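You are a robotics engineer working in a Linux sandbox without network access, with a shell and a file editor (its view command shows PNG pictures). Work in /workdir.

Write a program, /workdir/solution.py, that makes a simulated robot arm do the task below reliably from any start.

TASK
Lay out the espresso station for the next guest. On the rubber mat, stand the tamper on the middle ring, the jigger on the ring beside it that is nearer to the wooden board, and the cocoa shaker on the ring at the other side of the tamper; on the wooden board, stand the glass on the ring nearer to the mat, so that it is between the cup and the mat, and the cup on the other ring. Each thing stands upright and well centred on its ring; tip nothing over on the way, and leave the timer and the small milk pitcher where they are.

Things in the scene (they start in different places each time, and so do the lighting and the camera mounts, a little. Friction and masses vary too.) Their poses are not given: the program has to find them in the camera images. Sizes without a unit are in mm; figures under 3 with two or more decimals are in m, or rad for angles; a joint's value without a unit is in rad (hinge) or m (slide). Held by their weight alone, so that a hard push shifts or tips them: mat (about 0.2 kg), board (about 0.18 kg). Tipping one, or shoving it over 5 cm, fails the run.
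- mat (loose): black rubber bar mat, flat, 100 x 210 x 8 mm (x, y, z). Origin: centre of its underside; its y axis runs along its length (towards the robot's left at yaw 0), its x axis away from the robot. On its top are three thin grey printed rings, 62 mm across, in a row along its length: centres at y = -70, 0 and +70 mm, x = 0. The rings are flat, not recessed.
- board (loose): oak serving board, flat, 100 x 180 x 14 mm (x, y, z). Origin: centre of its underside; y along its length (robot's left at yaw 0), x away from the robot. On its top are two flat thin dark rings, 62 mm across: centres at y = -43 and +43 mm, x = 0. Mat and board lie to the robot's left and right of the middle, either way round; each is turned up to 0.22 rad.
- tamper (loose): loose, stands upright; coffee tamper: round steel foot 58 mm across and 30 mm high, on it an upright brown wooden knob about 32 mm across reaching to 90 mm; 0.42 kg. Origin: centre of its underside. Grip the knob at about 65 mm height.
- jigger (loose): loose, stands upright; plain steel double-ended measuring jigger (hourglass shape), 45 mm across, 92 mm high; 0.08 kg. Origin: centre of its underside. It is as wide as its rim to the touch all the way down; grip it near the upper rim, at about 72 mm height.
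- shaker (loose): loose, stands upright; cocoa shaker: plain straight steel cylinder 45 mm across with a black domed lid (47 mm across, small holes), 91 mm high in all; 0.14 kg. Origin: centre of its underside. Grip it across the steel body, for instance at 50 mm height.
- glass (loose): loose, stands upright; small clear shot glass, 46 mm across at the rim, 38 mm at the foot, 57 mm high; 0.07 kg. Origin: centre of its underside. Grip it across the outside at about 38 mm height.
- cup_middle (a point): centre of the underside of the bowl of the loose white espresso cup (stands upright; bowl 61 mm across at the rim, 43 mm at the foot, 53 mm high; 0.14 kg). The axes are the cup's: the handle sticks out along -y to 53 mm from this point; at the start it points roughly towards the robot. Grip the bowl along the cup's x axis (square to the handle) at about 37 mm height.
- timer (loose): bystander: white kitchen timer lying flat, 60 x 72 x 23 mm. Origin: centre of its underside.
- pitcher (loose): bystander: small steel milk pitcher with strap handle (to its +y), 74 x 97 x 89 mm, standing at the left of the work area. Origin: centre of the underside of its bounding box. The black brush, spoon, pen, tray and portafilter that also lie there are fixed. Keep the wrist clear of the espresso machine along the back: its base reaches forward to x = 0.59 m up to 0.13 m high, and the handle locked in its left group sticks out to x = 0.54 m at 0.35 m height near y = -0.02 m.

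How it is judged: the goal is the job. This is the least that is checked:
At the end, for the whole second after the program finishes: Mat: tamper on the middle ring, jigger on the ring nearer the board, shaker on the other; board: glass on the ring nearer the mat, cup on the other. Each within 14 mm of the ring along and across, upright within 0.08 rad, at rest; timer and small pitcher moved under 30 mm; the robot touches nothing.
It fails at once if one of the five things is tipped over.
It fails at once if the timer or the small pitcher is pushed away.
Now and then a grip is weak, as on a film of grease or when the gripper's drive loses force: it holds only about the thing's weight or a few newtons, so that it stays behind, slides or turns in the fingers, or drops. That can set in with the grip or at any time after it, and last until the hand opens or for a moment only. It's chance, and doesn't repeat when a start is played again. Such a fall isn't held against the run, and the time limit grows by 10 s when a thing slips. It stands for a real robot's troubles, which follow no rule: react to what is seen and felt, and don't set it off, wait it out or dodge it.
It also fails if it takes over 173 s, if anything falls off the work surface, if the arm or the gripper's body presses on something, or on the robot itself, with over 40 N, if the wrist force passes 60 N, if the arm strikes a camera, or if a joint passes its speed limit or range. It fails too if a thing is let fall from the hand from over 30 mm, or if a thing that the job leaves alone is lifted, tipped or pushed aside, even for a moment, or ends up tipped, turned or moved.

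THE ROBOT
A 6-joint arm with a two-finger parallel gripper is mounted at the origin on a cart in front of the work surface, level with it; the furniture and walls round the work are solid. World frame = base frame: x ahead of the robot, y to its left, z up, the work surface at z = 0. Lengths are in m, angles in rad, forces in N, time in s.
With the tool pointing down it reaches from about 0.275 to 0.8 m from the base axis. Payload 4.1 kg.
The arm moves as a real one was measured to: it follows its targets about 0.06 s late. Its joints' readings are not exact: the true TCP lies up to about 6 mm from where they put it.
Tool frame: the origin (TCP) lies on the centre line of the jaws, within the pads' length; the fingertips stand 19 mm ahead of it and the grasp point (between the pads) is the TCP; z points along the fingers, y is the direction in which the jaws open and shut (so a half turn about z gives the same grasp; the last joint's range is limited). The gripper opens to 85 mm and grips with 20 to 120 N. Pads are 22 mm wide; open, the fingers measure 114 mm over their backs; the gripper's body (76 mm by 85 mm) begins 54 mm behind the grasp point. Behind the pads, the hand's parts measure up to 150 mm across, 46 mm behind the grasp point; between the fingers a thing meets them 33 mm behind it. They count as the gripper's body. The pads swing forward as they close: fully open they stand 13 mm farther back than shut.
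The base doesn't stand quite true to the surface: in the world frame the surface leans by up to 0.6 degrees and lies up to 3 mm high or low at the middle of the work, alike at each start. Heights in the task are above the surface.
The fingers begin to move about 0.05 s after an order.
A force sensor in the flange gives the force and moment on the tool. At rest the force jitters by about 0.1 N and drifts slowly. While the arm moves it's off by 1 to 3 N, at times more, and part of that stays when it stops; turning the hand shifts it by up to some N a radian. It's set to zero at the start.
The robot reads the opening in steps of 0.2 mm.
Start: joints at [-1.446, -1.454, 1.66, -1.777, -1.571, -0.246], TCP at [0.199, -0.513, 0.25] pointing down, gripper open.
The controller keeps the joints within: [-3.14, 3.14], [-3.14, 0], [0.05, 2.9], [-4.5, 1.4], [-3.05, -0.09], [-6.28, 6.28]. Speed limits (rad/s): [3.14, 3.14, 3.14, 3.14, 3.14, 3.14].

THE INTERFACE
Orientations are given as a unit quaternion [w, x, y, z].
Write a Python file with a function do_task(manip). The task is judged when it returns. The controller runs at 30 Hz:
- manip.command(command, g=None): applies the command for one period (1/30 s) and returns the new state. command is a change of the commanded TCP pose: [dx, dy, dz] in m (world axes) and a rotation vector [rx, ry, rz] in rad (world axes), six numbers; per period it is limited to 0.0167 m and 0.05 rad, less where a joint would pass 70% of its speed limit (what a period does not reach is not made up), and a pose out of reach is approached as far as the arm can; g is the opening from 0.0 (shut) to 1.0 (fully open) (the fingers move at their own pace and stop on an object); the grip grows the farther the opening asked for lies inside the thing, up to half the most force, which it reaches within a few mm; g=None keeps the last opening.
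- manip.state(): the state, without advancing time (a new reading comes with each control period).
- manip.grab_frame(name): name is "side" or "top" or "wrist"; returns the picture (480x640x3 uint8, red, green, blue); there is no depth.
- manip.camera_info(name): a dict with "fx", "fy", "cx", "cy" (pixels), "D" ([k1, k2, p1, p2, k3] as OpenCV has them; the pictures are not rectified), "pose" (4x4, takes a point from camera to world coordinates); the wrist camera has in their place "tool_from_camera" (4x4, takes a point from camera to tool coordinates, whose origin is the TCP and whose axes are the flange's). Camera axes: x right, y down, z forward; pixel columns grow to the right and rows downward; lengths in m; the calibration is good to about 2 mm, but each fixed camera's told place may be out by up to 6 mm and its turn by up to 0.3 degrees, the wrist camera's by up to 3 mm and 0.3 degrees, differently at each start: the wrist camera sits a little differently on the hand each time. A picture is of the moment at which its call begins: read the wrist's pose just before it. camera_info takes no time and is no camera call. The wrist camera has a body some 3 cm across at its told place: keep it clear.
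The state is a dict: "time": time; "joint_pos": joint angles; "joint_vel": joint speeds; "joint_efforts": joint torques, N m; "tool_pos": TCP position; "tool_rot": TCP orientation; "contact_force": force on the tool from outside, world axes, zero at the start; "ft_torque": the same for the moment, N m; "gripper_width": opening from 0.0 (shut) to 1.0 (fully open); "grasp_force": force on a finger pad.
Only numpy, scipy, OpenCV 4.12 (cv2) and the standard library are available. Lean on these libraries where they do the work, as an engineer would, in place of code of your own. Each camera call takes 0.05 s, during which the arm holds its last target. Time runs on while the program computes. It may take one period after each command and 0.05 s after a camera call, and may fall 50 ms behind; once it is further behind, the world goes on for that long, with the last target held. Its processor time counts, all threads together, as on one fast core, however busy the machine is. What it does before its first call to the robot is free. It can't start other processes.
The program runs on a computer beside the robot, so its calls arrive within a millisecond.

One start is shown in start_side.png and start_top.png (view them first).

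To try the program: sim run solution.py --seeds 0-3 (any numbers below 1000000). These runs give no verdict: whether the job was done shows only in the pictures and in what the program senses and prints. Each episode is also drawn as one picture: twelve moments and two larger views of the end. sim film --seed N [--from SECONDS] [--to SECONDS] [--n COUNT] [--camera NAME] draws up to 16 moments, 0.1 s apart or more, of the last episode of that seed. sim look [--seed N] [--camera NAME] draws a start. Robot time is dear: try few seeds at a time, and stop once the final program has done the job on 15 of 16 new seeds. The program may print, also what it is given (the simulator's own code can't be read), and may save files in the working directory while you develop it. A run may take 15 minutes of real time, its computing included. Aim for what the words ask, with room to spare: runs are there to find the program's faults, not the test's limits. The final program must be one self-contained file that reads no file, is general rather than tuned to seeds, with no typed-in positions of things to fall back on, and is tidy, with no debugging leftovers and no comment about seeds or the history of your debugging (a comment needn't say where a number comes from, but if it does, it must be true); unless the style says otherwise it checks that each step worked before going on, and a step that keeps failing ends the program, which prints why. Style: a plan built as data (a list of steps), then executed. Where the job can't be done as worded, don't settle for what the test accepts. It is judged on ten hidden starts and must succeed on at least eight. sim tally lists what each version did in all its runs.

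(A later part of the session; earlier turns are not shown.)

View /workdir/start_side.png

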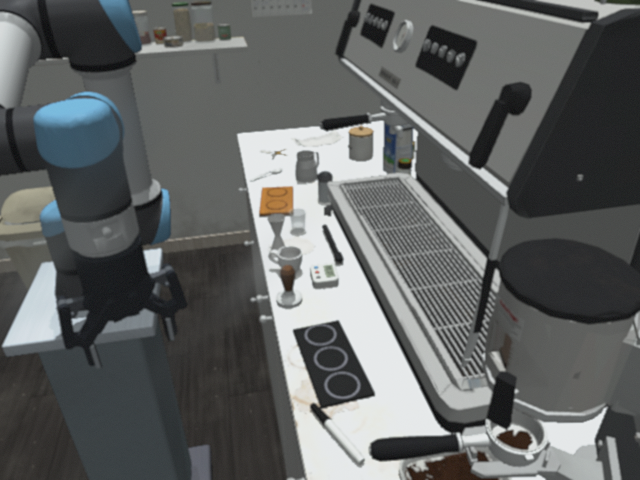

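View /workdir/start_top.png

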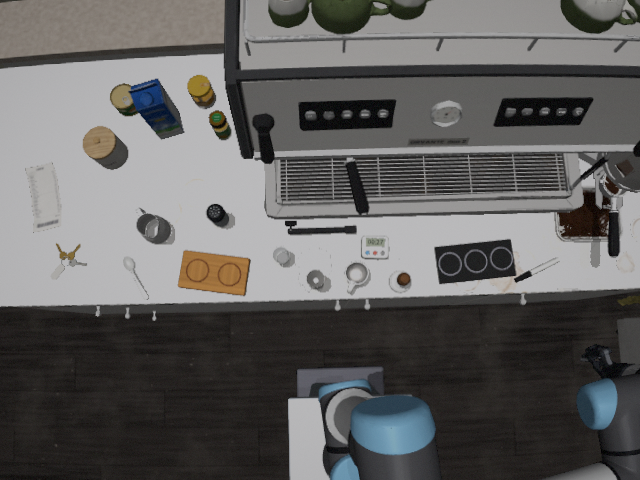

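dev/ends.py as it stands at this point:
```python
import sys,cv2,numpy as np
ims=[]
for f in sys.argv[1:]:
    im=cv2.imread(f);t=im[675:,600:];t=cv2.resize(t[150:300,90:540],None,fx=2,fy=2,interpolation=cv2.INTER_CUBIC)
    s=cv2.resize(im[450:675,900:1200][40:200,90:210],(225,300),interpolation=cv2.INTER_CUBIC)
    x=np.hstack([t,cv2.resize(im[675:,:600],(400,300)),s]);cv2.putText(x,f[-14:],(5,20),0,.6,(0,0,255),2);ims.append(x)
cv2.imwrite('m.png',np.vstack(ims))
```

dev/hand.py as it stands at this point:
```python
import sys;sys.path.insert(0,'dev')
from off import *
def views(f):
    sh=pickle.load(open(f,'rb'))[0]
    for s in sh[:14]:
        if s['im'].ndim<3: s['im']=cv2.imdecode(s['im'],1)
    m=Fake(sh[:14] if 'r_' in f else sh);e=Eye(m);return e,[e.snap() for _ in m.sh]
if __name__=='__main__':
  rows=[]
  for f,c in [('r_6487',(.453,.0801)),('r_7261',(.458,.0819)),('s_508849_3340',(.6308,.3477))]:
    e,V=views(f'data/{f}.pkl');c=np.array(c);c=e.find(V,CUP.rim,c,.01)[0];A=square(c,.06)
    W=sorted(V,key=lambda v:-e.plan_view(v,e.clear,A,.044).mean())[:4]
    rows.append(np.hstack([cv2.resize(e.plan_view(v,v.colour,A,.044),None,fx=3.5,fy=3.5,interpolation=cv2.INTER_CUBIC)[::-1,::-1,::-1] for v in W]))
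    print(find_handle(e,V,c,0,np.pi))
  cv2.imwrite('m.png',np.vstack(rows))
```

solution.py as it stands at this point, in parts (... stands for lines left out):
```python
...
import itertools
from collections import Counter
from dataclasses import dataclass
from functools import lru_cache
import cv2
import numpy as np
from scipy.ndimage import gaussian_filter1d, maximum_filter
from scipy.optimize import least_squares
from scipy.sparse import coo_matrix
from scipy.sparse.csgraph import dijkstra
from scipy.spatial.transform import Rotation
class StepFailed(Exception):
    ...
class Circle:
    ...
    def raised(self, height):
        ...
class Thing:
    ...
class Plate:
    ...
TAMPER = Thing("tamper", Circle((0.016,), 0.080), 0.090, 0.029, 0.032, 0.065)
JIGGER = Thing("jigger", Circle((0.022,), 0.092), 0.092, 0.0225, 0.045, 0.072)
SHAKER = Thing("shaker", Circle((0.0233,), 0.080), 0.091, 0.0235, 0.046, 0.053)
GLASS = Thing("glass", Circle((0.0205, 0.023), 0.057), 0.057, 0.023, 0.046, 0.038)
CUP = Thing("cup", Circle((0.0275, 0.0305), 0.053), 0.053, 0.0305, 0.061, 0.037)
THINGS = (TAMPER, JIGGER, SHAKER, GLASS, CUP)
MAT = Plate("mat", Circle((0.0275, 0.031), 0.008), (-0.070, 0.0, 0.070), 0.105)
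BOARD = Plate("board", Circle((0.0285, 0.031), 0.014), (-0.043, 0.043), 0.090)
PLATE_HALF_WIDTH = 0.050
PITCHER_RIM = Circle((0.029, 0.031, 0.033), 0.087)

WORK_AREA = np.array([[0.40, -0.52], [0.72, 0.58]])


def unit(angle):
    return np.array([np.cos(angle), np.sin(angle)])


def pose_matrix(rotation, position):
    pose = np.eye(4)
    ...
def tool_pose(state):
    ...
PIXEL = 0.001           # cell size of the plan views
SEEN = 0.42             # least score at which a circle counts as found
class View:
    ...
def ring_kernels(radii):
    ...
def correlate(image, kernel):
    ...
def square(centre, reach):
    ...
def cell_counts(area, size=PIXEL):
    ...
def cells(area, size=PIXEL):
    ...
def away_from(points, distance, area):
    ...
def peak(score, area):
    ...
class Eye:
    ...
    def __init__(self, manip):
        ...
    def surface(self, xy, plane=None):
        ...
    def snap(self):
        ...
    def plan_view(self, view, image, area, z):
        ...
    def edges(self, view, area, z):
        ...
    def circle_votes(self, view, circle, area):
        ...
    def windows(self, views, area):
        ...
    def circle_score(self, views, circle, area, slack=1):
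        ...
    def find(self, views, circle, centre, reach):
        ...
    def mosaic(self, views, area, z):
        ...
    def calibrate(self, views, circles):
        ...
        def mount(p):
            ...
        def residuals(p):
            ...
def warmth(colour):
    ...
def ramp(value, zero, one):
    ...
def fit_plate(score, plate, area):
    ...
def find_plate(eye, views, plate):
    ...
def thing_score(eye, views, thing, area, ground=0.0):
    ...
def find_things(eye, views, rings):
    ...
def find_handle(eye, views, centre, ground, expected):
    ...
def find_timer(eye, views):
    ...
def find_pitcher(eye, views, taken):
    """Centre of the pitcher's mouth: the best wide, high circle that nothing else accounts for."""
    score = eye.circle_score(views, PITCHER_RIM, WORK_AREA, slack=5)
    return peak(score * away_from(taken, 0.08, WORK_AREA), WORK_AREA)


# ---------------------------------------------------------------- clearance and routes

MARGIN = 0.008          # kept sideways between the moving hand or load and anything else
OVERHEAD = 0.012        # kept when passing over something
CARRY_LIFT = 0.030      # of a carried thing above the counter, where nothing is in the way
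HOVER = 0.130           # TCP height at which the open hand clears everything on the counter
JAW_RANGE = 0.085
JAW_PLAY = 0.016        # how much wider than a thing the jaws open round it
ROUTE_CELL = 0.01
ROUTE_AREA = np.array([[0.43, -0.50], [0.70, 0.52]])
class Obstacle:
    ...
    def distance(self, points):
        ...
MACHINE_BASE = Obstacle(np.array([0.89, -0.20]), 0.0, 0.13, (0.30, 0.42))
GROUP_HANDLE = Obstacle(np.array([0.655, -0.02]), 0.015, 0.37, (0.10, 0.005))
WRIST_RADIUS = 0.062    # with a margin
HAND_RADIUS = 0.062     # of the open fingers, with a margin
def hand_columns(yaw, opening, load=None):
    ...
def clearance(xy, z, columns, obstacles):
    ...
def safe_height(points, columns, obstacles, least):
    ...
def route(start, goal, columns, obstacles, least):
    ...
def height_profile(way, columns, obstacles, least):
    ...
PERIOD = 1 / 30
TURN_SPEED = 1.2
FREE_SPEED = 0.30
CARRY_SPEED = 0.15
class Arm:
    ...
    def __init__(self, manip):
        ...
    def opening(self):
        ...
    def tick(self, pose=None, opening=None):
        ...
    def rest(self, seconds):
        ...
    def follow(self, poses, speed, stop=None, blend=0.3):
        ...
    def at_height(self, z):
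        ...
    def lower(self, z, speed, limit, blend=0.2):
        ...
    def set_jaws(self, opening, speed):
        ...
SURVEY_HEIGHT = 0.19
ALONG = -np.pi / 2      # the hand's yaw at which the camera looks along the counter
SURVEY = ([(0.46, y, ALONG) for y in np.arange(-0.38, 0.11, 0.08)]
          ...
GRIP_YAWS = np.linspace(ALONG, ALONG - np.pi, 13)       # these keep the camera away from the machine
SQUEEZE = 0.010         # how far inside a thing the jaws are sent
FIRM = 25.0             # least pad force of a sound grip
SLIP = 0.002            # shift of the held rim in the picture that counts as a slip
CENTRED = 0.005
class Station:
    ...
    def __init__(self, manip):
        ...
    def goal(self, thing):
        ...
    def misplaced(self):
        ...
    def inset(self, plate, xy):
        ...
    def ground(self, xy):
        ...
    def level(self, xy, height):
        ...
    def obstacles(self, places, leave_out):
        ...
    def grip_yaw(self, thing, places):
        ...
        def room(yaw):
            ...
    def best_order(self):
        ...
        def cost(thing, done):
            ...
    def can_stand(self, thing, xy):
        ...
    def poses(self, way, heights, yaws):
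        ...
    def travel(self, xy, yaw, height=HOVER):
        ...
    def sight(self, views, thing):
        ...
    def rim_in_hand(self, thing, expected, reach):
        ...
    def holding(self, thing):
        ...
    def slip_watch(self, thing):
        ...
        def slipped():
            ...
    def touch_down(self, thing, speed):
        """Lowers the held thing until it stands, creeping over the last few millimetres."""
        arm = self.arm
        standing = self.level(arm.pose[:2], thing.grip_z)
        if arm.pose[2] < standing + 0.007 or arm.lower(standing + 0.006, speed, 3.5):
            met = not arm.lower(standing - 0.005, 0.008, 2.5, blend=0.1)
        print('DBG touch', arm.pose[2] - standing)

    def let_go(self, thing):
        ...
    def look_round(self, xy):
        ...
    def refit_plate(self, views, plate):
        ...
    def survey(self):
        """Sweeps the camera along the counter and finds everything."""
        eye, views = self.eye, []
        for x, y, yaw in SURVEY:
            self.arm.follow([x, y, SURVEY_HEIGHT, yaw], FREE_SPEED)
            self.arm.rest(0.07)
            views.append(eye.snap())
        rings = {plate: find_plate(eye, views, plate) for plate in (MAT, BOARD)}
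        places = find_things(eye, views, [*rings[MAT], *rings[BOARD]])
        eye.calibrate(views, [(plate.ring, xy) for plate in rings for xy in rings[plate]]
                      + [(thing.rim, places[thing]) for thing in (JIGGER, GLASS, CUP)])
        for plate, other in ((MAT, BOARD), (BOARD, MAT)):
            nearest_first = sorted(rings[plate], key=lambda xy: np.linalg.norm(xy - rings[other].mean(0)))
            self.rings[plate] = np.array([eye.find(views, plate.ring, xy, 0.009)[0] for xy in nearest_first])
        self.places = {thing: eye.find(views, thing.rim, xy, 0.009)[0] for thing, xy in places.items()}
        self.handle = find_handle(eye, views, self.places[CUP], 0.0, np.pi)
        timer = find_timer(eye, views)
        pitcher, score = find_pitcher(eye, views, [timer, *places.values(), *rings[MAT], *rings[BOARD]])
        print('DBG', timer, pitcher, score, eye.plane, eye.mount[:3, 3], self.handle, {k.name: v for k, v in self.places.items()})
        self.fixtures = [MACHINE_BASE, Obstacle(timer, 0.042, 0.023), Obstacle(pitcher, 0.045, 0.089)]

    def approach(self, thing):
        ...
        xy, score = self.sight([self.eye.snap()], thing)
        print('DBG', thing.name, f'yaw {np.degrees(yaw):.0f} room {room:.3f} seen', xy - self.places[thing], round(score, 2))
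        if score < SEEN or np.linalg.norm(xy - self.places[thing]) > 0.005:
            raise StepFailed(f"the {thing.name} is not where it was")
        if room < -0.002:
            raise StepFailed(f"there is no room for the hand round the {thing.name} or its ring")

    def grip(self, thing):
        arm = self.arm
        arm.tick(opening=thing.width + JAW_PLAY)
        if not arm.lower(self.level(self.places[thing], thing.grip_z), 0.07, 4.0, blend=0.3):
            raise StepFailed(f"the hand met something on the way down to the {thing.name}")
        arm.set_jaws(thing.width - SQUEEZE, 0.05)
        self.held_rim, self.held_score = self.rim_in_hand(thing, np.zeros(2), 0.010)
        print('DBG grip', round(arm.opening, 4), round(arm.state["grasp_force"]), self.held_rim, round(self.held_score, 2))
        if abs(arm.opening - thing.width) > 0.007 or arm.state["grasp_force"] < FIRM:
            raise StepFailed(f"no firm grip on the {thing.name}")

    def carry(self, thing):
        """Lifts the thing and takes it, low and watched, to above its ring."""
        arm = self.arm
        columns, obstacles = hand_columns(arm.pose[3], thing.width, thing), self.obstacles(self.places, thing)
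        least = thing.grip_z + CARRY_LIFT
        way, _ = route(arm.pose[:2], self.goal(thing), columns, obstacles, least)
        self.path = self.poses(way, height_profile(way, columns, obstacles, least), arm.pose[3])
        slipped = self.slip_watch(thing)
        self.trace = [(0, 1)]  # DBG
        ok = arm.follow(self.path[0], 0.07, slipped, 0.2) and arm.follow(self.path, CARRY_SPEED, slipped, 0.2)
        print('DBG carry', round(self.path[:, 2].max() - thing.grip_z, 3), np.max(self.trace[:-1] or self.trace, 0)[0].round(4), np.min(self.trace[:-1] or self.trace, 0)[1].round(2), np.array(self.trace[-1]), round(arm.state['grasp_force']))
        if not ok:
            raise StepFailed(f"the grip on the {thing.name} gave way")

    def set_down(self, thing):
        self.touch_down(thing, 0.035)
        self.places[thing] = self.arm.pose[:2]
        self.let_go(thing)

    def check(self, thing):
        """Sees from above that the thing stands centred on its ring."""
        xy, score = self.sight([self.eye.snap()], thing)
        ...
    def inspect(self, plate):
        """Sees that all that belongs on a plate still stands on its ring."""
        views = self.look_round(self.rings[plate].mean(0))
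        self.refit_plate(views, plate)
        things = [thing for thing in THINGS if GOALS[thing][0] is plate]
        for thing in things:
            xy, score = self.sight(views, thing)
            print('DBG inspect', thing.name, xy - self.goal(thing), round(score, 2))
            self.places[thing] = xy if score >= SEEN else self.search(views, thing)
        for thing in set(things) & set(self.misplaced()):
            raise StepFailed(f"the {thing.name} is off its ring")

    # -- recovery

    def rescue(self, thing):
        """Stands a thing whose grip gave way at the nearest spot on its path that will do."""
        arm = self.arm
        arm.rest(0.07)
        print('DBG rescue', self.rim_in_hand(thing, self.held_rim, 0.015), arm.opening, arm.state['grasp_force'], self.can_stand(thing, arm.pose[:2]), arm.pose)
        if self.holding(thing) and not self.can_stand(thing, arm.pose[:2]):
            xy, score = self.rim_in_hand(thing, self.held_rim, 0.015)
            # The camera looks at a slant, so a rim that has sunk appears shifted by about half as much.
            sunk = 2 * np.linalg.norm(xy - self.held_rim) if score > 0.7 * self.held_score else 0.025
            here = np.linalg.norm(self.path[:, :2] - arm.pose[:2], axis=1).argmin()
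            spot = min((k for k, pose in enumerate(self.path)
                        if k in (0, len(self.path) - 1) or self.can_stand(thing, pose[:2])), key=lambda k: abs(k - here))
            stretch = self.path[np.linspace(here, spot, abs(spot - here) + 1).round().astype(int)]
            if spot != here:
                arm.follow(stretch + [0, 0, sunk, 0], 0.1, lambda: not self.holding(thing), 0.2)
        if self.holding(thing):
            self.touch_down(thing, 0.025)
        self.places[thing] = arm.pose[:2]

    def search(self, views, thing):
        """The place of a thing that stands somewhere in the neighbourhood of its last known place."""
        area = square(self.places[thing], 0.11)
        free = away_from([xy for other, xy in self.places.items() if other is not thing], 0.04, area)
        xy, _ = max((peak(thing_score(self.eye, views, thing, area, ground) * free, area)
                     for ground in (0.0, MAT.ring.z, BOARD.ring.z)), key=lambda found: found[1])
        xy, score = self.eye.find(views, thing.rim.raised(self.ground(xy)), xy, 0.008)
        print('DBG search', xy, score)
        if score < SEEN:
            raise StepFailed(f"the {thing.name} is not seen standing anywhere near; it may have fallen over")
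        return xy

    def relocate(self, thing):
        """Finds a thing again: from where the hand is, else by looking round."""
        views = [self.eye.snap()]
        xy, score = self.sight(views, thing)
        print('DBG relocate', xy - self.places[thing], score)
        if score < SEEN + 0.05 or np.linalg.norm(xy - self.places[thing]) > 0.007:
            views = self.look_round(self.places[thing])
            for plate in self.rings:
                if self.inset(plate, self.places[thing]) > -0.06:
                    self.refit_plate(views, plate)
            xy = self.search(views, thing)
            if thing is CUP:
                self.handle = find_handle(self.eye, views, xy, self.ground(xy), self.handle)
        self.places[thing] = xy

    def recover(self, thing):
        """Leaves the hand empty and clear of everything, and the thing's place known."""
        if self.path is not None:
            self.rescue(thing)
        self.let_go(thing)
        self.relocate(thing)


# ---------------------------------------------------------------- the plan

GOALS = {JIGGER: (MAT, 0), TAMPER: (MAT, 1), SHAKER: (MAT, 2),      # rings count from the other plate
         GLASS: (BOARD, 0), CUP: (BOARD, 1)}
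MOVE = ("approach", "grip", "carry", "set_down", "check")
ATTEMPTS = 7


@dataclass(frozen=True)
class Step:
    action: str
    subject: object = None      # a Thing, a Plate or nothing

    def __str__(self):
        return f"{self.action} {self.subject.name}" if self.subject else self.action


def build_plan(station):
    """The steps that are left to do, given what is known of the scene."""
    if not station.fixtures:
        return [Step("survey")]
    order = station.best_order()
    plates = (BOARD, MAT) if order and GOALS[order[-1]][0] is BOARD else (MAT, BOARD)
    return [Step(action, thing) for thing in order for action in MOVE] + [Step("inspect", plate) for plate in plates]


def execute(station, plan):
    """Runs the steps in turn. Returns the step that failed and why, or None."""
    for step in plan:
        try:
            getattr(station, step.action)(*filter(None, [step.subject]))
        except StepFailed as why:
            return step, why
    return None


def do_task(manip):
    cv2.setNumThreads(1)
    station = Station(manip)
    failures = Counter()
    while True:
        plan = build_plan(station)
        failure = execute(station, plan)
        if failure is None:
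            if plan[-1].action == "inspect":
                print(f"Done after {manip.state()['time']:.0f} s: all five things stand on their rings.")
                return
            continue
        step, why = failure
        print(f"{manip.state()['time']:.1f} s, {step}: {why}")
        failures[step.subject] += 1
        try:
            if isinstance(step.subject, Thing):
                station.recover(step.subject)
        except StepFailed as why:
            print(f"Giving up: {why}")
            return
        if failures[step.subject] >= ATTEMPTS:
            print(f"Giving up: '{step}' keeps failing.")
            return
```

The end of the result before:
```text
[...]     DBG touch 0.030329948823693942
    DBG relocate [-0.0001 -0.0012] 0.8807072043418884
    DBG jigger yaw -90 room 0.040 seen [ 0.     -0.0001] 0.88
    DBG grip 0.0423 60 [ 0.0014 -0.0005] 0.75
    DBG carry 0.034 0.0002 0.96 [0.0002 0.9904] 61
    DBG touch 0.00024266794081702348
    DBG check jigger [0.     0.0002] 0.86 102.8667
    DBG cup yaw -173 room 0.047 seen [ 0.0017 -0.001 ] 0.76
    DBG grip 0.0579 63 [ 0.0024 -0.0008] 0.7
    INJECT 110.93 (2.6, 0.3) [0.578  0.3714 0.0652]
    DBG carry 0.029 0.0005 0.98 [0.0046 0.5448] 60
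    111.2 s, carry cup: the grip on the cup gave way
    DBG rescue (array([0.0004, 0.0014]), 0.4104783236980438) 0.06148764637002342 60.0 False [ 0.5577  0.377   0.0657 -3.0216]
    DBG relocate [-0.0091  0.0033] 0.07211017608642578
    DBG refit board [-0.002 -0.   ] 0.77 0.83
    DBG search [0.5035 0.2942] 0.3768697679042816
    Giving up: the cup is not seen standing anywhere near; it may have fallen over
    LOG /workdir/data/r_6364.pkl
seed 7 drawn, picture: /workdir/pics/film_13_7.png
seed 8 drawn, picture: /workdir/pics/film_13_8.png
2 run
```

```bash
cd /workdir; sim film --seed 7 --from 98.5 --to 100 --n 16 --camera wrist; sim film --seed 8 --from 110.8 --to 112.3 --n 16 --camera wrist; python3 dev/ends.py pics/film_13_*.png
```

View /workdir/m.png

```text
picture: /workdir/pics/part_1_7.png
picture: /workdir/pics/part_2_8.png
```

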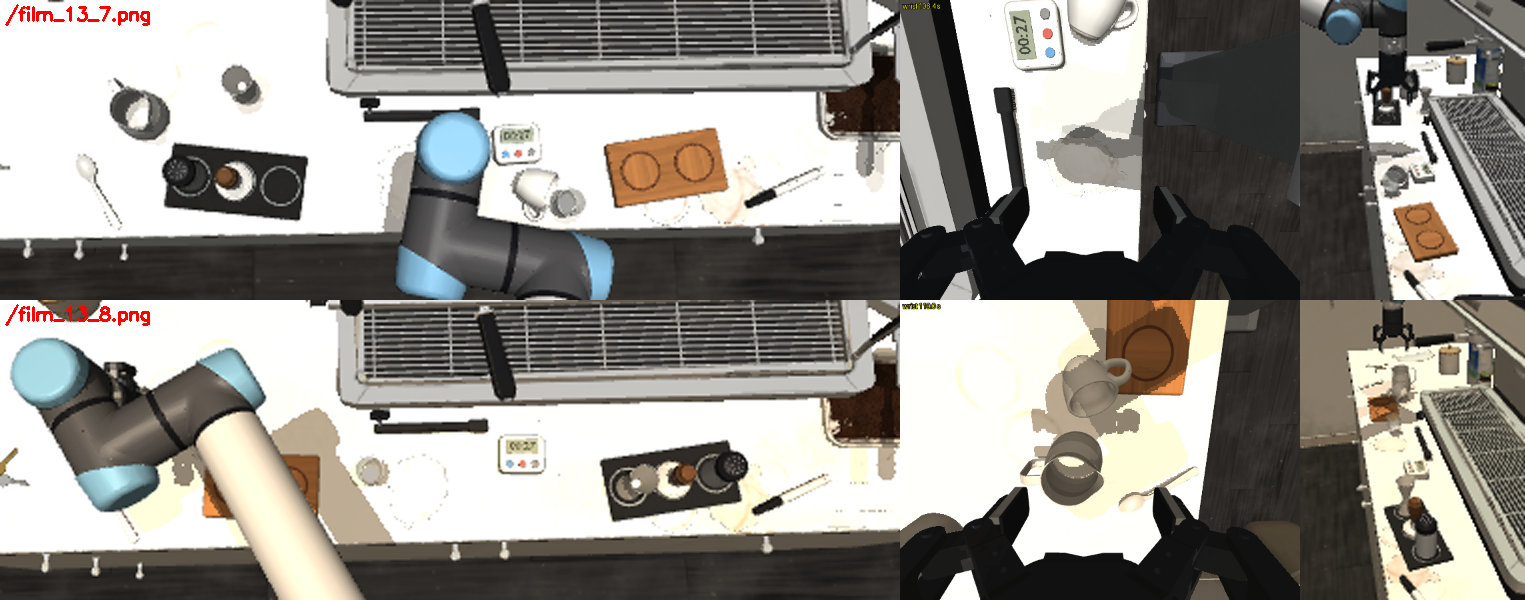

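View /workdir/pics/part_1_7.png

View /workdir/pics/part_2_8.png

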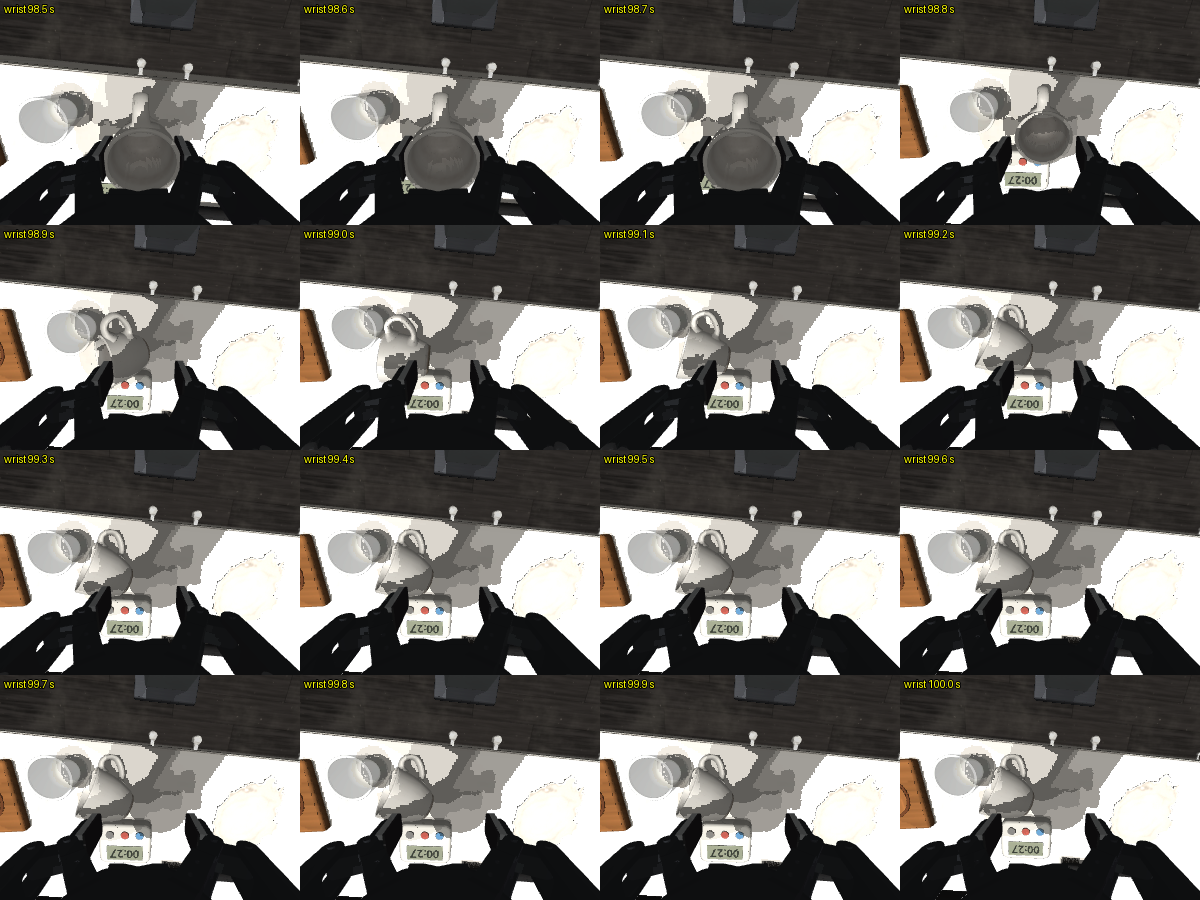

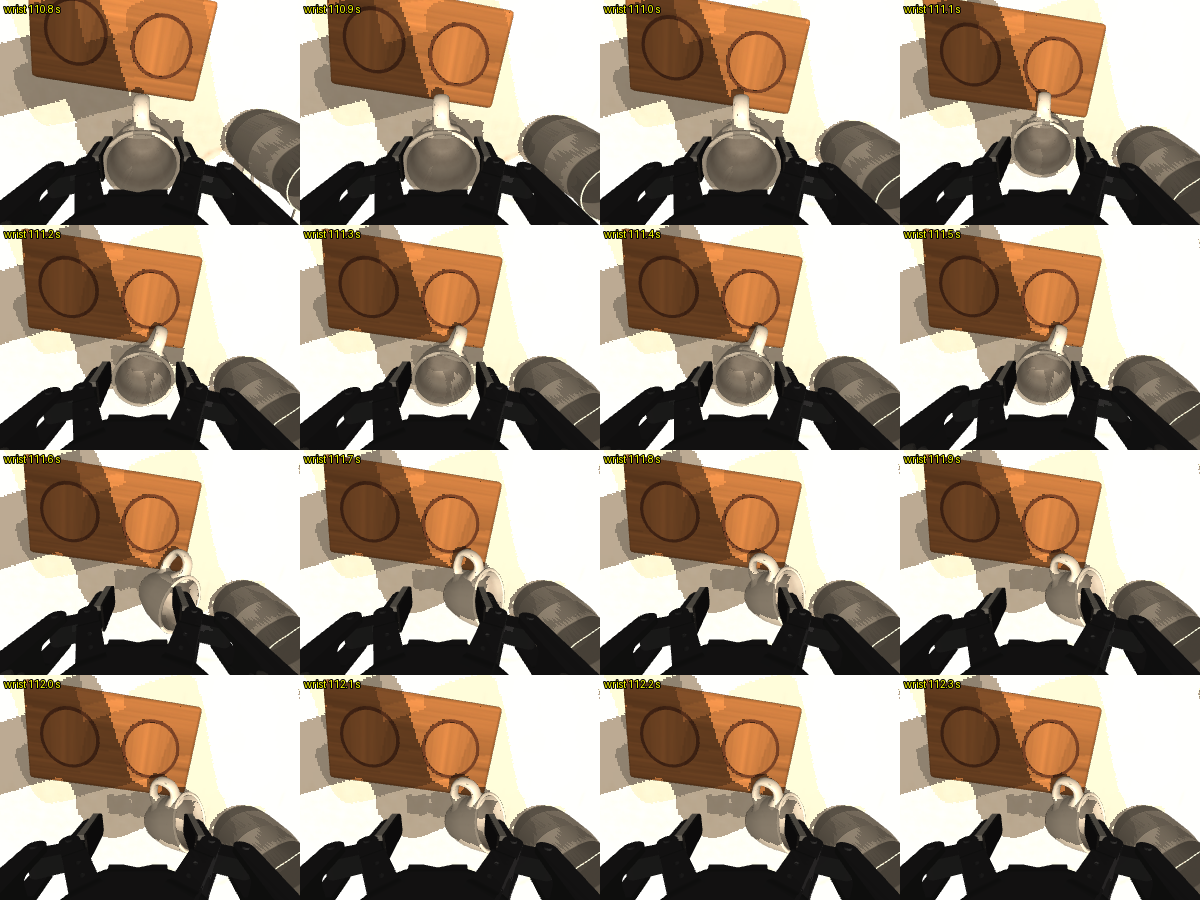

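```bash
cd /workdir; python3 - <<'E'
import re
s=open('solution.py').read()
a=s.index("    def rescue(");b=s.index("    def search(")
s=s[:a]+'''    def move_aside(self, thing):
        """Takes a slipping thing to the nearest spot on its path where it can stand."""
        arm = self.arm
        xy, score = self.rim_in_hand(thing, self.held_rim, 0.015)
        # The camera looks at a slant, so a rim that has sunk appears shifted by about half as much.
        sunk = 2 * np.linalg.norm(xy - self.held_rim) if score > 0.8 * self.held_score else 0.025
        if sunk > 0.008:
            # It may have landed. Going straight up either lifts it again or frees it without knocking it over.
            arm.follow(arm.at_height(arm.pose[2] + CARRY_LIFT), 0.08, blend=0.2)
        if self.holding(thing):
            here = np.linalg.norm(self.path[:, :2] - arm.pose[:2], axis=1).argmin()
            spots = [k for k, pose in enumerate(self.path) if self.can_stand(thing, pose[:2])]
            spot = min([0, len(self.path) - 1, *spots], key=lambda k: abs(k - here))
            stretch = self.path[np.linspace(here, spot, abs(spot - here) + 1).round().astype(int)]
            arm.follow(stretch + [0, 0, sunk, 0], 0.1, lambda: not self.holding(thing), blend=0.2)

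    def rescue(self, thing):
        """Stands a thing whose grip gave way, if it is still in the hand."""
        self.arm.rest(0.07)
        if self.holding(thing) and not self.can_stand(thing, self.arm.pose[:2]):
            self.move_aside(thing)
        if self.holding(thing):
            self.touch_down(thing, 0.025)
        self.places[thing] = self.arm.pose[:2]

'''+s[b:]
a=s.index("    def relocate(");b=s.index("# ---------------------------------------------------------------- the plan")
s=s[:a]+'''    def relocate(self, thing, may_have_turned):
        """Finds a thing again: from where the hand is, else by looking round."""
        xy, score = self.sight([self.eye.snap()], thing)
        if may_have_turned or score < SEEN + 0.05 or np.linalg.norm(xy - self.places[thing]) > 0.007:
            views = self.look_round(self.places[thing])
            for plate in self.rings:
                if self.inset(plate, self.places[thing]) > -0.06:
                    self.refit_plate(views, plate)
            xy = self.search(views, thing)
            if thing is CUP:
                self.handle = find_handle(self.eye, views, xy, self.ground(xy), self.handle)
        self.places[thing] = xy

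    def recover(self, thing):
        """Leaves the hand empty and clear of everything, and the thing's place known."""
        was_carried = self.path is not None
        if was_carried:
            self.rescue(thing)
        self.let_go(thing)
        self.relocate(thing, may_have_turned=was_carried and thing is CUP)


'''+s[b:]
a=s.index("# ---------------------------------------------------------------- the plan")
s=s[:a]+'''# ---------------------------------------------------------------- the plan

MOVE = ("approach", "grip", "carry", "set_down", "check")
ATTEMPTS = 7


@dataclass(frozen=True)
class Step:
    action: str                 # a method of Station
    subject: object = None      # the Thing or Plate that it acts on, if any

    def __str__(self):
        return f"{self.action} {self.subject.name}" if self.subject else self.action


def build_plan(station):
    """The steps that are left to do, given what is known of the scene."""
    if not station.fixtures:
        return [Step("survey")]
    order = station.best_order()
    plates = (BOARD, MAT) if order and GOALS[order[-1]][0] is BOARD else (MAT, BOARD)
    return [Step(action, thing) for thing in order for action in MOVE] + [Step("inspect", plate) for plate in plates]


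def execute(station):
    """Plans and runs the steps; after a failed step it recovers and plans the rest anew."""
    failures = Counter()
    plan = build_plan(station)
    while plan:
        step = plan.pop(0)
        action = getattr(station, step.action)
        try:
            action(step.subject) if step.subject else action()
            if step.action == "survey":
                plan = build_plan(station)
        except StepFailed as why:
            print(f"{station.arm.state['time']:.1f} s, {step}: {why}")
            if isinstance(step.subject, Thing):
                station.recover(step.subject)
            failures[step.subject] += 1
            if failures[step.subject] >= ATTEMPTS:
                raise StepFailed(f"'{step}' keeps failing: {why}") from why
            plan = build_plan(station)


def do_task(manip):
    cv2.setNumThreads(1)
    station = Station(manip)
    try:
        execute(station)
    except StepFailed as why:
        print(f"Giving up: {why}")
        return
    offsets = (f"{thing.name} {1000 * np.linalg.norm(station.places[thing] - station.goal(thing)):.1f}" for thing in THINGS)
    print("Done. Seen off their rings' centres by (mm):", ", ".join(offsets))
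'''
s=s.replace('''            action(step.subject) if step.subject else action()
''','''            action(*([step.subject] if step.subject else []))
''')
s=s.replace('''PITCHER_RIM = Circle((0.029, 0.031, 0.033), 0.087)
''','''PITCHER_RIM = Circle((0.029, 0.031, 0.033), 0.087)

GOALS = {JIGGER: (MAT, 0), TAMPER: (MAT, 1), SHAKER: (MAT, 2),      # rings are counted from the other plate
         GLASS: (BOARD, 0), CUP: (BOARD, 1)}
''')
s=s.replace("WORK_AREA = np.array([[0.40, -0.52], [0.72, 0.58]])","WORK_AREA = np.array([[0.40, -0.52], [0.72, 0.58]])     # the stretch of counter that is searched, from its edge")
s=s.replace('''        ok = arm.follow(self.path[0], 0.07, slipped, 0.2) and arm.follow(self.path, CARRY_SPEED, slipped, 0.2)
''','''        if not (arm.follow(self.path[0], 0.07, slipped, blend=0.2) and
                arm.follow(self.path, CARRY_SPEED, slipped, blend=0.2)):
''').replace("        if not ok:\n","")
s=s.replace("met = not arm.lower(standing - 0.005","arm.lower(standing - 0.005")
s=s.replace('''        for x, y, yaw in SURVEY:
            self.arm.follow([x, y, SURVEY_HEIGHT, yaw], FREE_SPEED)
''','''        if self.arm.pose[0] > WORK_AREA[0, 0]:
            self.travel(np.array(SURVEY[0][:2]), ALONG, SURVEY_HEIGHT)
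        for x, y, yaw in SURVEY:
            self.arm.follow([x, y, SURVEY_HEIGHT, yaw], FREE_SPEED)
''')
s=s.replace('''        self.fixtures = [MACHINE_BASE, Obstacle(timer, 0.042, 0.023), Obstacle(pitcher, 0.045, 0.089)]
''','''        self.fixtures = [MACHINE_BASE, Obstacle(timer, 0.042, 0.023), Obstacle(pitcher, 0.045, 0.089)]
''').replace("pitcher, score = find_pitcher(","pitcher = find_pitcher(")
s=s.replace('''    score = eye.circle_score(views, PITCHER_RIM, WORK_AREA, slack=5)
    return peak(score * away_from(taken, 0.08, WORK_AREA), WORK_AREA)
''','''    score = eye.circle_score(views, PITCHER_RIM, WORK_AREA, slack=5)
    centre, value = peak(score * away_from(taken, 0.08, WORK_AREA), WORK_AREA)
    if value < 0.3:
        raise StepFailed("the pitcher was not found")
    return centre
''')
s=s.replace('''        for thing in set(things) & set(self.misplaced()):
            raise StepFailed(f"the {thing.name} is off its ring")
''','''        off = [thing.name for thing in things if thing in self.misplaced()]
        if off:
            raise StepFailed(f"off its ring: {', '.join(off)}")
''')
s=s.replace("    def grip(self, thing):\n",'    def grip(self, thing):\n        """Closes the jaws on the thing and notes how it looks in the hand."""\n')
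s=s.replace("    def set_down(self, thing):\n",'    def set_down(self, thing):\n        """Stands the thing on its ring and lets go."""\n')
s=''.join(l for l in s.splitlines(True) if 'DBG' not in l)
open('solution.py','w').write(s)
E
cat > dev/marg.py <<'E'
import sys;sys.path.insert(0,'dev')
from hand import *
import solution
for f in sorted(glob.glob('data/r_*')):
    e,V=views(f);r={p:find_plate(e,V,p) for p in (MAT,BOARD)};rs=[*r[MAT],*r[BOARD]];th=find_things(e,V,rs)
    free=away_from(rs,.06,WORK_AREA);out=[]
    for k in THINGS:
        S=thing_score(e,V,k,WORK_AREA)*free
        out.append('%s %.2f/%.2f/%.2f'%(k.name[:3],(S*~away_from([th[k]],.01,WORK_AREA)).max(),(S*away_from([th[k]],.03,WORK_AREA)).max(),(S*away_from(th.values(),.05,WORK_AREA)).max()))
    red, green, blue = np.moveaxis(cv2.GaussianBlur(e.mosaic(V, WORK_AREA, 0.023), (0, 0), 2), 2, 0)
    b=(blue - red) / (blue + red + 0.1);rd=(red - green - 2 * np.abs(green - blue)) / (red + green + 0.1);S=np.minimum(rd, maximum_filter(b, 45)) + 0.2 * rd;c,v=peak(S,WORK_AREA)
    print(f[-8:-4],*out,'timer %.2f/%.2f'%(v,(S*away_from([c],.03,WORK_AREA)).max()),'handle %.2f'%find_handle(e,V,th[CUP],0,np.pi))
E
python3 dev/marg.py; awk 'length>120' solution.py; sed -n '/^# -* the steps/,$p' solution.py
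```

```text
5663 tam 0.88/0.24/0.19 jig 0.91/0.78/0.56 sha 0.85/0.36/0.35 gla 0.69/0.55/0.34 cup 0.73/0.50/0.50 timer 0.25/0.01 handle 2.82
6186 tam 0.91/0.21/0.21 jig 0.90/0.58/0.50 sha 0.87/0.36/0.30 gla 0.58/0.65/0.44 cup 0.67/0.53/0.53 timer 0.23/0.01 handle 3.02
6364 tam 0.92/0.26/0.23 jig 0.89/0.69/0.57 sha 0.93/0.44/0.44 gla 0.68/0.71/0.37 cup 0.68/0.59/0.59 timer 0.21/0.02 handle 3.30
6487 tam 0.87/0.24/0.24 jig 0.81/0.61/0.49 sha 0.89/0.32/0.31 gla 0.62/0.66/0.37 cup 0.76/0.41/0.41 timer 0.24/0.01 handle 2.86
6653 tam 0.87/0.24/0.18 jig 0.87/0.52/0.52 sha 0.82/0.43/0.43 gla 0.72/0.67/0.37 cup 0.72/0.57/0.57 timer 0.21/0.01 handle 3.38
7177 tam 0.88/0.20/0.17 jig 0.91/0.50/0.50 sha 0.90/0.44/0.44 gla 0.75/0.66/0.32 cup 0.75/0.45/0.45 timer 0.25/0.01 handle 3.30
7261 tam 0.77/0.27/0.20 jig 0.86/0.71/0.55 sha 0.85/0.43/0.42 gla 0.66/0.64/0.35 cup 0.78/0.46/0.46 timer 0.26/0.01 handle 2.70
8237 tam 0.85/0.24/0.18 jig 0.86/0.69/0.44 sha 0.90/0.53/0.33 gla 0.73/0.62/0.31 cup 0.74/0.42/0.42 timer 0.24/0.01 handle 2.74
    offsets = (f"{thing.name} {1000 * np.linalg.norm(station.places[thing] - station.goal(thing)):.1f}" for thing in THINGS)
# ---------------------------------------------------------------- the steps

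SURVEY_HEIGHT = 0.19
ALONG = -np.pi / 2      # the hand's yaw at which the camera looks along the counter
SURVEY = ([(0.46, y, ALONG) for y in np.arange(-0.38, 0.11, 0.08)]
          + [(0.50, 0.18, ALONG), (0.52, 0.26, ALONG), (0.54, 0.34, ALONG), (0.55, 0.42, ALONG), (0.55, 0.50, ALONG),
             (0.54, 0.38, ALONG - np.pi / 2), (0.52, 0.29, ALONG - np.pi)])
GRIP_YAWS = np.linspace(ALONG, ALONG - np.pi, 13)       # these keep the camera away from the machine
SQUEEZE = 0.010         # how far inside a thing the jaws are sent
FIRM = 25.0             # least pad force of a sound grip
SLIP = 0.002            # shift of the held rim in the picture that counts as a slip
CENTRED = 0.005


class Station:
    """What is known of the scene, and the steps that act on it."""

    def __init__(self, manip):
        self.arm, self.eye = Arm(manip), Eye(manip)
        self.rings = {}         # plate -> ring centres, the one nearest the other plate first
        self.places = {}        # thing -> where it stands
        self.fixtures = []      # obstacles that stay where they are
        self.handle = np.pi     # direction of the cup's handle
        self.held_rim = None    # where the rim of the held thing was seen, relative to the TCP
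        self.held_score = None  # and how clearly
        self.path = None        # poses of the carry under way

    # -- geometry

    def goal(self, thing):
        plate, ring = GOALS[thing]
        return self.rings[plate][ring]

    def misplaced(self):
        return [thing for thing in THINGS if np.linalg.norm(self.places[thing] - self.goal(thing)) > CENTRED]

    def inset(self, plate, xy):
        """How far inside a plate's edge a point lies; negative outside."""
        rings = self.rings[plate]
        along = (rings[-1] - rings[0]) / np.linalg.norm(rings[-1] - rings[0])
        offset = xy - rings.mean(0)
        return min(plate.half_length - abs(offset @ along), PLATE_HALF_WIDTH - abs(offset @ [along[1], -along[0]]))

    def ground(self, xy):
        """Height above the counter of what a thing would stand on."""
        return max(plate.ring.z * (self.inset(plate, xy) > 0) for plate in self.rings)

    def level(self, xy, height):
        """World height of a level given above what a thing would stand on."""
        return self.eye.surface(xy) + self.ground(xy) + height

    def obstacles(self, places, leave_out):
        found = list(self.fixtures)
        for thing, xy in places.items():
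            if thing is leave_out:
                continue
            top = self.ground(xy) + thing.height
            found.append(Obstacle(xy, thing.width / 2, top))
            if thing is TAMPER:
                found.append(Obstacle(xy, thing.radius, self.ground(xy) + 0.030))
            if thing is CUP:
                found.append(Obstacle(xy + 0.043 * unit(self.handle), 0.011, top))
        return found

    def grip_yaw(self, thing, places):
        """The hand's yaw that leaves the most room at both ends of a thing's move, and that room."""
        obstacles = self.obstacles(places, thing)

        def room(yaw):
            columns = hand_columns(yaw, thing.width + JAW_PLAY)
            return min(clearance(xy, self.ground(xy) + thing.grip_z, columns, obstacles)
                       for xy in (places[thing], self.goal(thing)))

        yaws = [self.handle - 2 * np.pi] if thing is CUP else GRIP_YAWS
        yaw = max(yaws, key=lambda yaw: min(room(yaw), 0.02) - 0.001 * abs(np.cos(yaw)))
        return yaw, room(yaw)

    def best_order(self):
        """The order of the remaining moves that keeps the hand well clear and carries least over other things."""
        @lru_cache
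        def cost(thing, done):
            places = {other: self.goal(other) if other in done else xy for other, xy in self.places.items()}
            yaw, room = self.grip_yaw(thing, places)
            blocked = any(np.linalg.norm(xy - self.goal(thing)) < thing.radius + other.radius + 0.004
                          for other, xy in places.items() if other is not thing)
            _, toll = route(places[thing], self.goal(thing), hand_columns(yaw, thing.width, thing),
                            self.obstacles(places, thing), thing.grip_z + CARRY_LIFT)
            return toll + 100 * max(0.012 - room, 0) + 100 * blocked

        return min(itertools.permutations(self.misplaced()),
                   key=lambda order: sum(cost(thing, frozenset(order[:k])) for k, thing in enumerate(order)))

    def can_stand(self, thing, xy):
        """Whether the held thing could be stood here: on one level, and with room to open the hand."""
        columns = hand_columns(self.arm.pose[3], thing.width + JAW_PLAY, thing)
        return (all(not -thing.radius - 0.002 < self.inset(plate, xy) < 0.012 for plate in self.rings) and
                clearance(xy, self.ground(xy) + thing.grip_z, columns, self.obstacles(self.places, thing)) > 0.002)

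    # -- building blocks

    def poses(self, way, heights, yaws):
        return np.c_[way, self.eye.surface(way) + heights, np.broadcast_to(yaws, len(way))]

    def travel(self, xy, yaw, height=HOVER):
        """Takes the open hand over everything to above xy."""
        arm = self.arm
        way, _ = route(arm.pose[:2], xy, [], [], HOVER)
        heights = np.linspace(arm.pose[2] - self.eye.surface(arm.pose[:2]), height, len(way))
        arm.follow(self.poses(way, heights, np.linspace(arm.pose[3], yaw, len(way))), FREE_SPEED)
        arm.rest(0.1)

    def sight(self, views, thing):
        """Looks for a thing standing at its last known place; farther off, a ring could pass for a rim."""
        xy = self.places[thing]
        return self.eye.find(views, thing.rim.raised(self.ground(xy)), xy, 0.010)

    def rim_in_hand(self, thing, expected, reach):
        """Where the held thing's rim appears, relative to the TCP, and how clearly."""
        view = self.eye.snap()
        tcp = view.tool[:3, 3]
        rim = thing.rim.raised(tcp[2] - self.eye.surface(tcp[:2]) - thing.grip_z)
        xy, score = self.eye.find([view], rim, tcp[:2] + expected, reach)
        return xy - tcp[:2], score

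    def holding(self, thing):
        return self.arm.opening > thing.width - SQUEEZE + 0.002

    def slip_watch(self, thing):
        """A stop condition: the pads lose force, or (every other period) the rim has moved in the picture."""
        ticks = itertools.count(1)

        def slipped():
            if self.arm.state["grasp_force"] < FIRM:
                return True
            if next(ticks) % 2:
                return False
            xy, score = self.rim_in_hand(thing, self.held_rim, 0.005)
            return score < 0.55 * self.held_score or np.linalg.norm(xy - self.held_rim) > SLIP

        return slipped

    def touch_down(self, thing, speed):
        """Lowers the held thing until it stands, creeping over the last few millimetres."""
        arm = self.arm
        standing = self.level(arm.pose[:2], thing.grip_z)
        if arm.pose[2] < standing + 0.007 or arm.lower(standing + 0.006, speed, 3.5):
            arm.lower(standing - 0.005, 0.008, 2.5, blend=0.1)

    def let_go(self, thing):
        """Opens the hand and takes it up, clear of everything."""
        arm = self.arm
        arm.set_jaws(max(thing.width + JAW_PLAY, arm.opening), 0.05)
        self.path = None
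        arm.follow(arm.at_height(max(self.eye.surface(arm.pose[:2]) + HOVER, arm.pose[2])), 0.15)
        arm.set_jaws(JAW_RANGE, 0.2)

    def look_round(self, xy):
        """Three pictures of the counter round a point."""
        views = []
        for shift in (-0.03, 0.04, 0.11):
            spot = np.array([min(xy[0], 0.56), xy[1] + shift])
            if spot[1] < 0.25:
                spot[0] = min(spot[0], 0.47)
            self.travel(spot, ALONG, HOVER + 0.04)
            views.append(self.eye.snap())
        return views

    def refit_plate(self, views, plate):
        """Updates a plate's rings if they clearly show somewhere else than before."""
        rings = self.rings[plate]
        area = rings.mean(0) + np.array([[-0.06, -0.13], [0.06, 0.13]])
        score = self.eye.circle_score(views, plate.ring, area)
        before = score[tuple(np.round((rings - area[0]) / PIXEL).astype(int).T)].mean()
        found, now = fit_plate(score, plate, area)
        if now > max(0.35, 1.6 * before):
            self.rings[plate] = found if rings[0, 1] < rings[-1, 1] else found[::-1]

    # -- steps

    def survey(self):
        """Sweeps the camera along the counter and finds everything."""
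        eye, views = self.eye, []
        if self.arm.pose[0] > WORK_AREA[0, 0]:
            self.travel(np.array(SURVEY[0][:2]), ALONG, SURVEY_HEIGHT)
        for x, y, yaw in SURVEY:
            self.arm.follow([x, y, SURVEY_HEIGHT, yaw], FREE_SPEED)
            self.arm.rest(0.07)
            views.append(eye.snap())
        rings = {plate: find_plate(eye, views, plate) for plate in (MAT, BOARD)}
        places = find_things(eye, views, [*rings[MAT], *rings[BOARD]])
        eye.calibrate(views, [(plate.ring, xy) for plate in rings for xy in rings[plate]]
                      + [(thing.rim, places[thing]) for thing in (JIGGER, GLASS, CUP)])
        for plate, other in ((MAT, BOARD), (BOARD, MAT)):
            nearest_first = sorted(rings[plate], key=lambda xy: np.linalg.norm(xy - rings[other].mean(0)))
            self.rings[plate] = np.array([eye.find(views, plate.ring, xy, 0.009)[0] for xy in nearest_first])
        self.places = {thing: eye.find(views, thing.rim, xy, 0.009)[0] for thing, xy in places.items()}
        self.handle = find_handle(eye, views, self.places[CUP], 0.0, np.pi)
        timer = find_timer(eye, views)
        pitcher = find_pitcher(eye, views, [timer, *places.values(), *rings[MAT], *rings[BOARD]])
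        self.fixtures = [MACHINE_BASE, Obstacle(timer, 0.042, 0.023), Obstacle(pitcher, 0.045, 0.089)]

    def approach(self, thing):
        """Hovers above the thing and checks its place from close by."""
        yaw, room = self.grip_yaw(thing, self.places)
        self.travel(self.places[thing], yaw)
        xy, score = self.sight([self.eye.snap()], thing)
        if score < SEEN or np.linalg.norm(xy - self.places[thing]) > 0.005:
            raise StepFailed(f"the {thing.name} is not where it was")
        if room < -0.002:
            raise StepFailed(f"there is no room for the hand round the {thing.name} or its ring")

    def grip(self, thing):
        """Closes the jaws on the thing and notes how it looks in the hand."""
        arm = self.arm
        arm.tick(opening=thing.width + JAW_PLAY)
        if not arm.lower(self.level(self.places[thing], thing.grip_z), 0.07, 4.0, blend=0.3):
            raise StepFailed(f"the hand met something on the way down to the {thing.name}")
        arm.set_jaws(thing.width - SQUEEZE, 0.05)
        self.held_rim, self.held_score = self.rim_in_hand(thing, np.zeros(2), 0.010)
        if abs(arm.opening - thing.width) > 0.007 or arm.state["grasp_force"] < FIRM:
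            raise StepFailed(f"no firm grip on the {thing.name}")

    def carry(self, thing):
        """Lifts the thing and takes it, low and watched, to above its ring."""
        arm = self.arm
        columns, obstacles = hand_columns(arm.pose[3], thing.width, thing), self.obstacles(self.places, thing)
        least = thing.grip_z + CARRY_LIFT
        way, _ = route(arm.pose[:2], self.goal(thing), columns, obstacles, least)
        self.path = self.poses(way, height_profile(way, columns, obstacles, least), arm.pose[3])
        slipped = self.slip_watch(thing)
        if not (arm.follow(self.path[0], 0.07, slipped, blend=0.2) and
                arm.follow(self.path, CARRY_SPEED, slipped, blend=0.2)):
            raise StepFailed(f"the grip on the {thing.name} gave way")

    def set_down(self, thing):
        """Stands the thing on its ring and lets go."""
        self.touch_down(thing, 0.035)
        self.places[thing] = self.arm.pose[:2]
        self.let_go(thing)

    def check(self, thing):
        """Sees from above that the thing stands centred on its ring."""
        xy, score = self.sight([self.eye.snap()], thing)
        if score < SEEN or np.linalg.norm(xy - self.goal(thing)) > CENTRED:
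            raise StepFailed(f"the {thing.name} does not stand centred on its ring")

    def inspect(self, plate):
        """Sees that all that belongs on a plate still stands on its ring."""
        views = self.look_round(self.rings[plate].mean(0))
        self.refit_plate(views, plate)
        things = [thing for thing in THINGS if GOALS[thing][0] is plate]
        for thing in things:
            xy, score = self.sight(views, thing)
            self.places[thing] = xy if score >= SEEN else self.search(views, thing)
        off = [thing.name for thing in things if thing in self.misplaced()]
        if off:
            raise StepFailed(f"off its ring: {', '.join(off)}")

    # -- recovery

    def move_aside(self, thing):
        """Takes a slipping thing to the nearest spot on its path where it can stand."""
        arm = self.arm
        xy, score = self.rim_in_hand(thing, self.held_rim, 0.015)
        # The camera looks at a slant, so a rim that has sunk appears shifted by about half as much.
        sunk = 2 * np.linalg.norm(xy - self.held_rim) if score > 0.8 * self.held_score else 0.025
        if sunk > 0.008:
            # It may have landed. Going straight up either lifts it again or frees it without knocking it over.
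            arm.follow(arm.at_height(arm.pose[2] + CARRY_LIFT), 0.08, blend=0.2)
        if self.holding(thing):
            here = np.linalg.norm(self.path[:, :2] - arm.pose[:2], axis=1).argmin()
            spots = [k for k, pose in enumerate(self.path) if self.can_stand(thing, pose[:2])]
            spot = min([0, len(self.path) - 1, *spots], key=lambda k: abs(k - here))
            stretch = self.path[np.linspace(here, spot, abs(spot - here) + 1).round().astype(int)]
            arm.follow(stretch + [0, 0, sunk, 0], 0.1, lambda: not self.holding(thing), blend=0.2)

    def rescue(self, thing):
        """Stands a thing whose grip gave way, if it is still in the hand."""
        self.arm.rest(0.07)
        if self.holding(thing) and not self.can_stand(thing, self.arm.pose[:2]):
            self.move_aside(thing)
        if self.holding(thing):
            self.touch_down(thing, 0.025)
        self.places[thing] = self.arm.pose[:2]

    def search(self, views, thing):
        """The place of a thing that stands somewhere in the neighbourhood of its last known place."""
        area = square(self.places[thing], 0.11)
        free = away_from([xy for other, xy in self.places.items() if other is not thing], 0.04, area)
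        xy, _ = max((peak(thing_score(self.eye, views, thing, area, ground) * free, area)
                     for ground in (0.0, MAT.ring.z, BOARD.ring.z)), key=lambda found: found[1])
        xy, score = self.eye.find(views, thing.rim.raised(self.ground(xy)), xy, 0.008)
        if score < SEEN:
            raise StepFailed(f"the {thing.name} is not seen standing anywhere near; it may have fallen over")
        return xy

    def relocate(self, thing, may_have_turned):
        """Finds a thing again: from where the hand is, else by looking round."""
        xy, score = self.sight([self.eye.snap()], thing)
        if may_have_turned or score < SEEN + 0.05 or np.linalg.norm(xy - self.places[thing]) > 0.007:
            views = self.look_round(self.places[thing])
            for plate in self.rings:
                if self.inset(plate, self.places[thing]) > -0.06:
                    self.refit_plate(views, plate)
            xy = self.search(views, thing)
            if thing is CUP:
                self.handle = find_handle(self.eye, views, xy, self.ground(xy), self.handle)
        self.places[thing] = xy

    def recover(self, thing):
        """Leaves the hand empty and clear of everything, and the thing's place known."""
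        was_carried = self.path is not None
        if was_carried:
            self.rescue(thing)
        self.let_go(thing)
        self.relocate(thing, may_have_turned=was_carried and thing is CUP)


# ---------------------------------------------------------------- the plan

MOVE = ("approach", "grip", "carry", "set_down", "check")
ATTEMPTS = 7


@dataclass(frozen=True)
class Step:
    action: str                 # a method of Station
    subject: object = None      # the Thing or Plate that it acts on, if any

    def __str__(self):
        return f"{self.action} {self.subject.name}" if self.subject else self.action


def build_plan(station):
    """The steps that are left to do, given what is known of the scene."""
    if not station.fixtures:
        return [Step("survey")]
    order = station.best_order()
    plates = (BOARD, MAT) if order and GOALS[order[-1]][0] is BOARD else (MAT, BOARD)
    return [Step(action, thing) for thing in order for action in MOVE] + [Step("inspect", plate) for plate in plates]


def execute(station):
    """Plans and runs the steps; after a failed step it recovers and plans the rest anew."""
    failures = Counter()
    plan = build_plan(station)
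    while plan:
        step = plan.pop(0)
        action = getattr(station, step.action)
        try:
            action(*([step.subject] if step.subject else []))
            if step.action == "survey":
                plan = build_plan(station)
        except StepFailed as why:
            print(f"{station.arm.state['time']:.1f} s, {step}: {why}")
            if isinstance(step.subject, Thing):
                station.recover(step.subject)
            failures[step.subject] += 1
            if failures[step.subject] >= ATTEMPTS:
                raise StepFailed(f"'{step}' keeps failing: {why}") from why
            plan = build_plan(station)


def do_task(manip):
    cv2.setNumThreads(1)
    station = Station(manip)
    try:
        execute(station)
    except StepFailed as why:
        print(f"Giving up: {why}")
        return
    offsets = (f"{thing.name} {1000 * np.linalg.norm(station.places[thing] - station.goal(thing)):.1f}" for thing in THINGS)
    print("Done. Seen off their rings' centres by (mm):", ", ".join(offsets))
```

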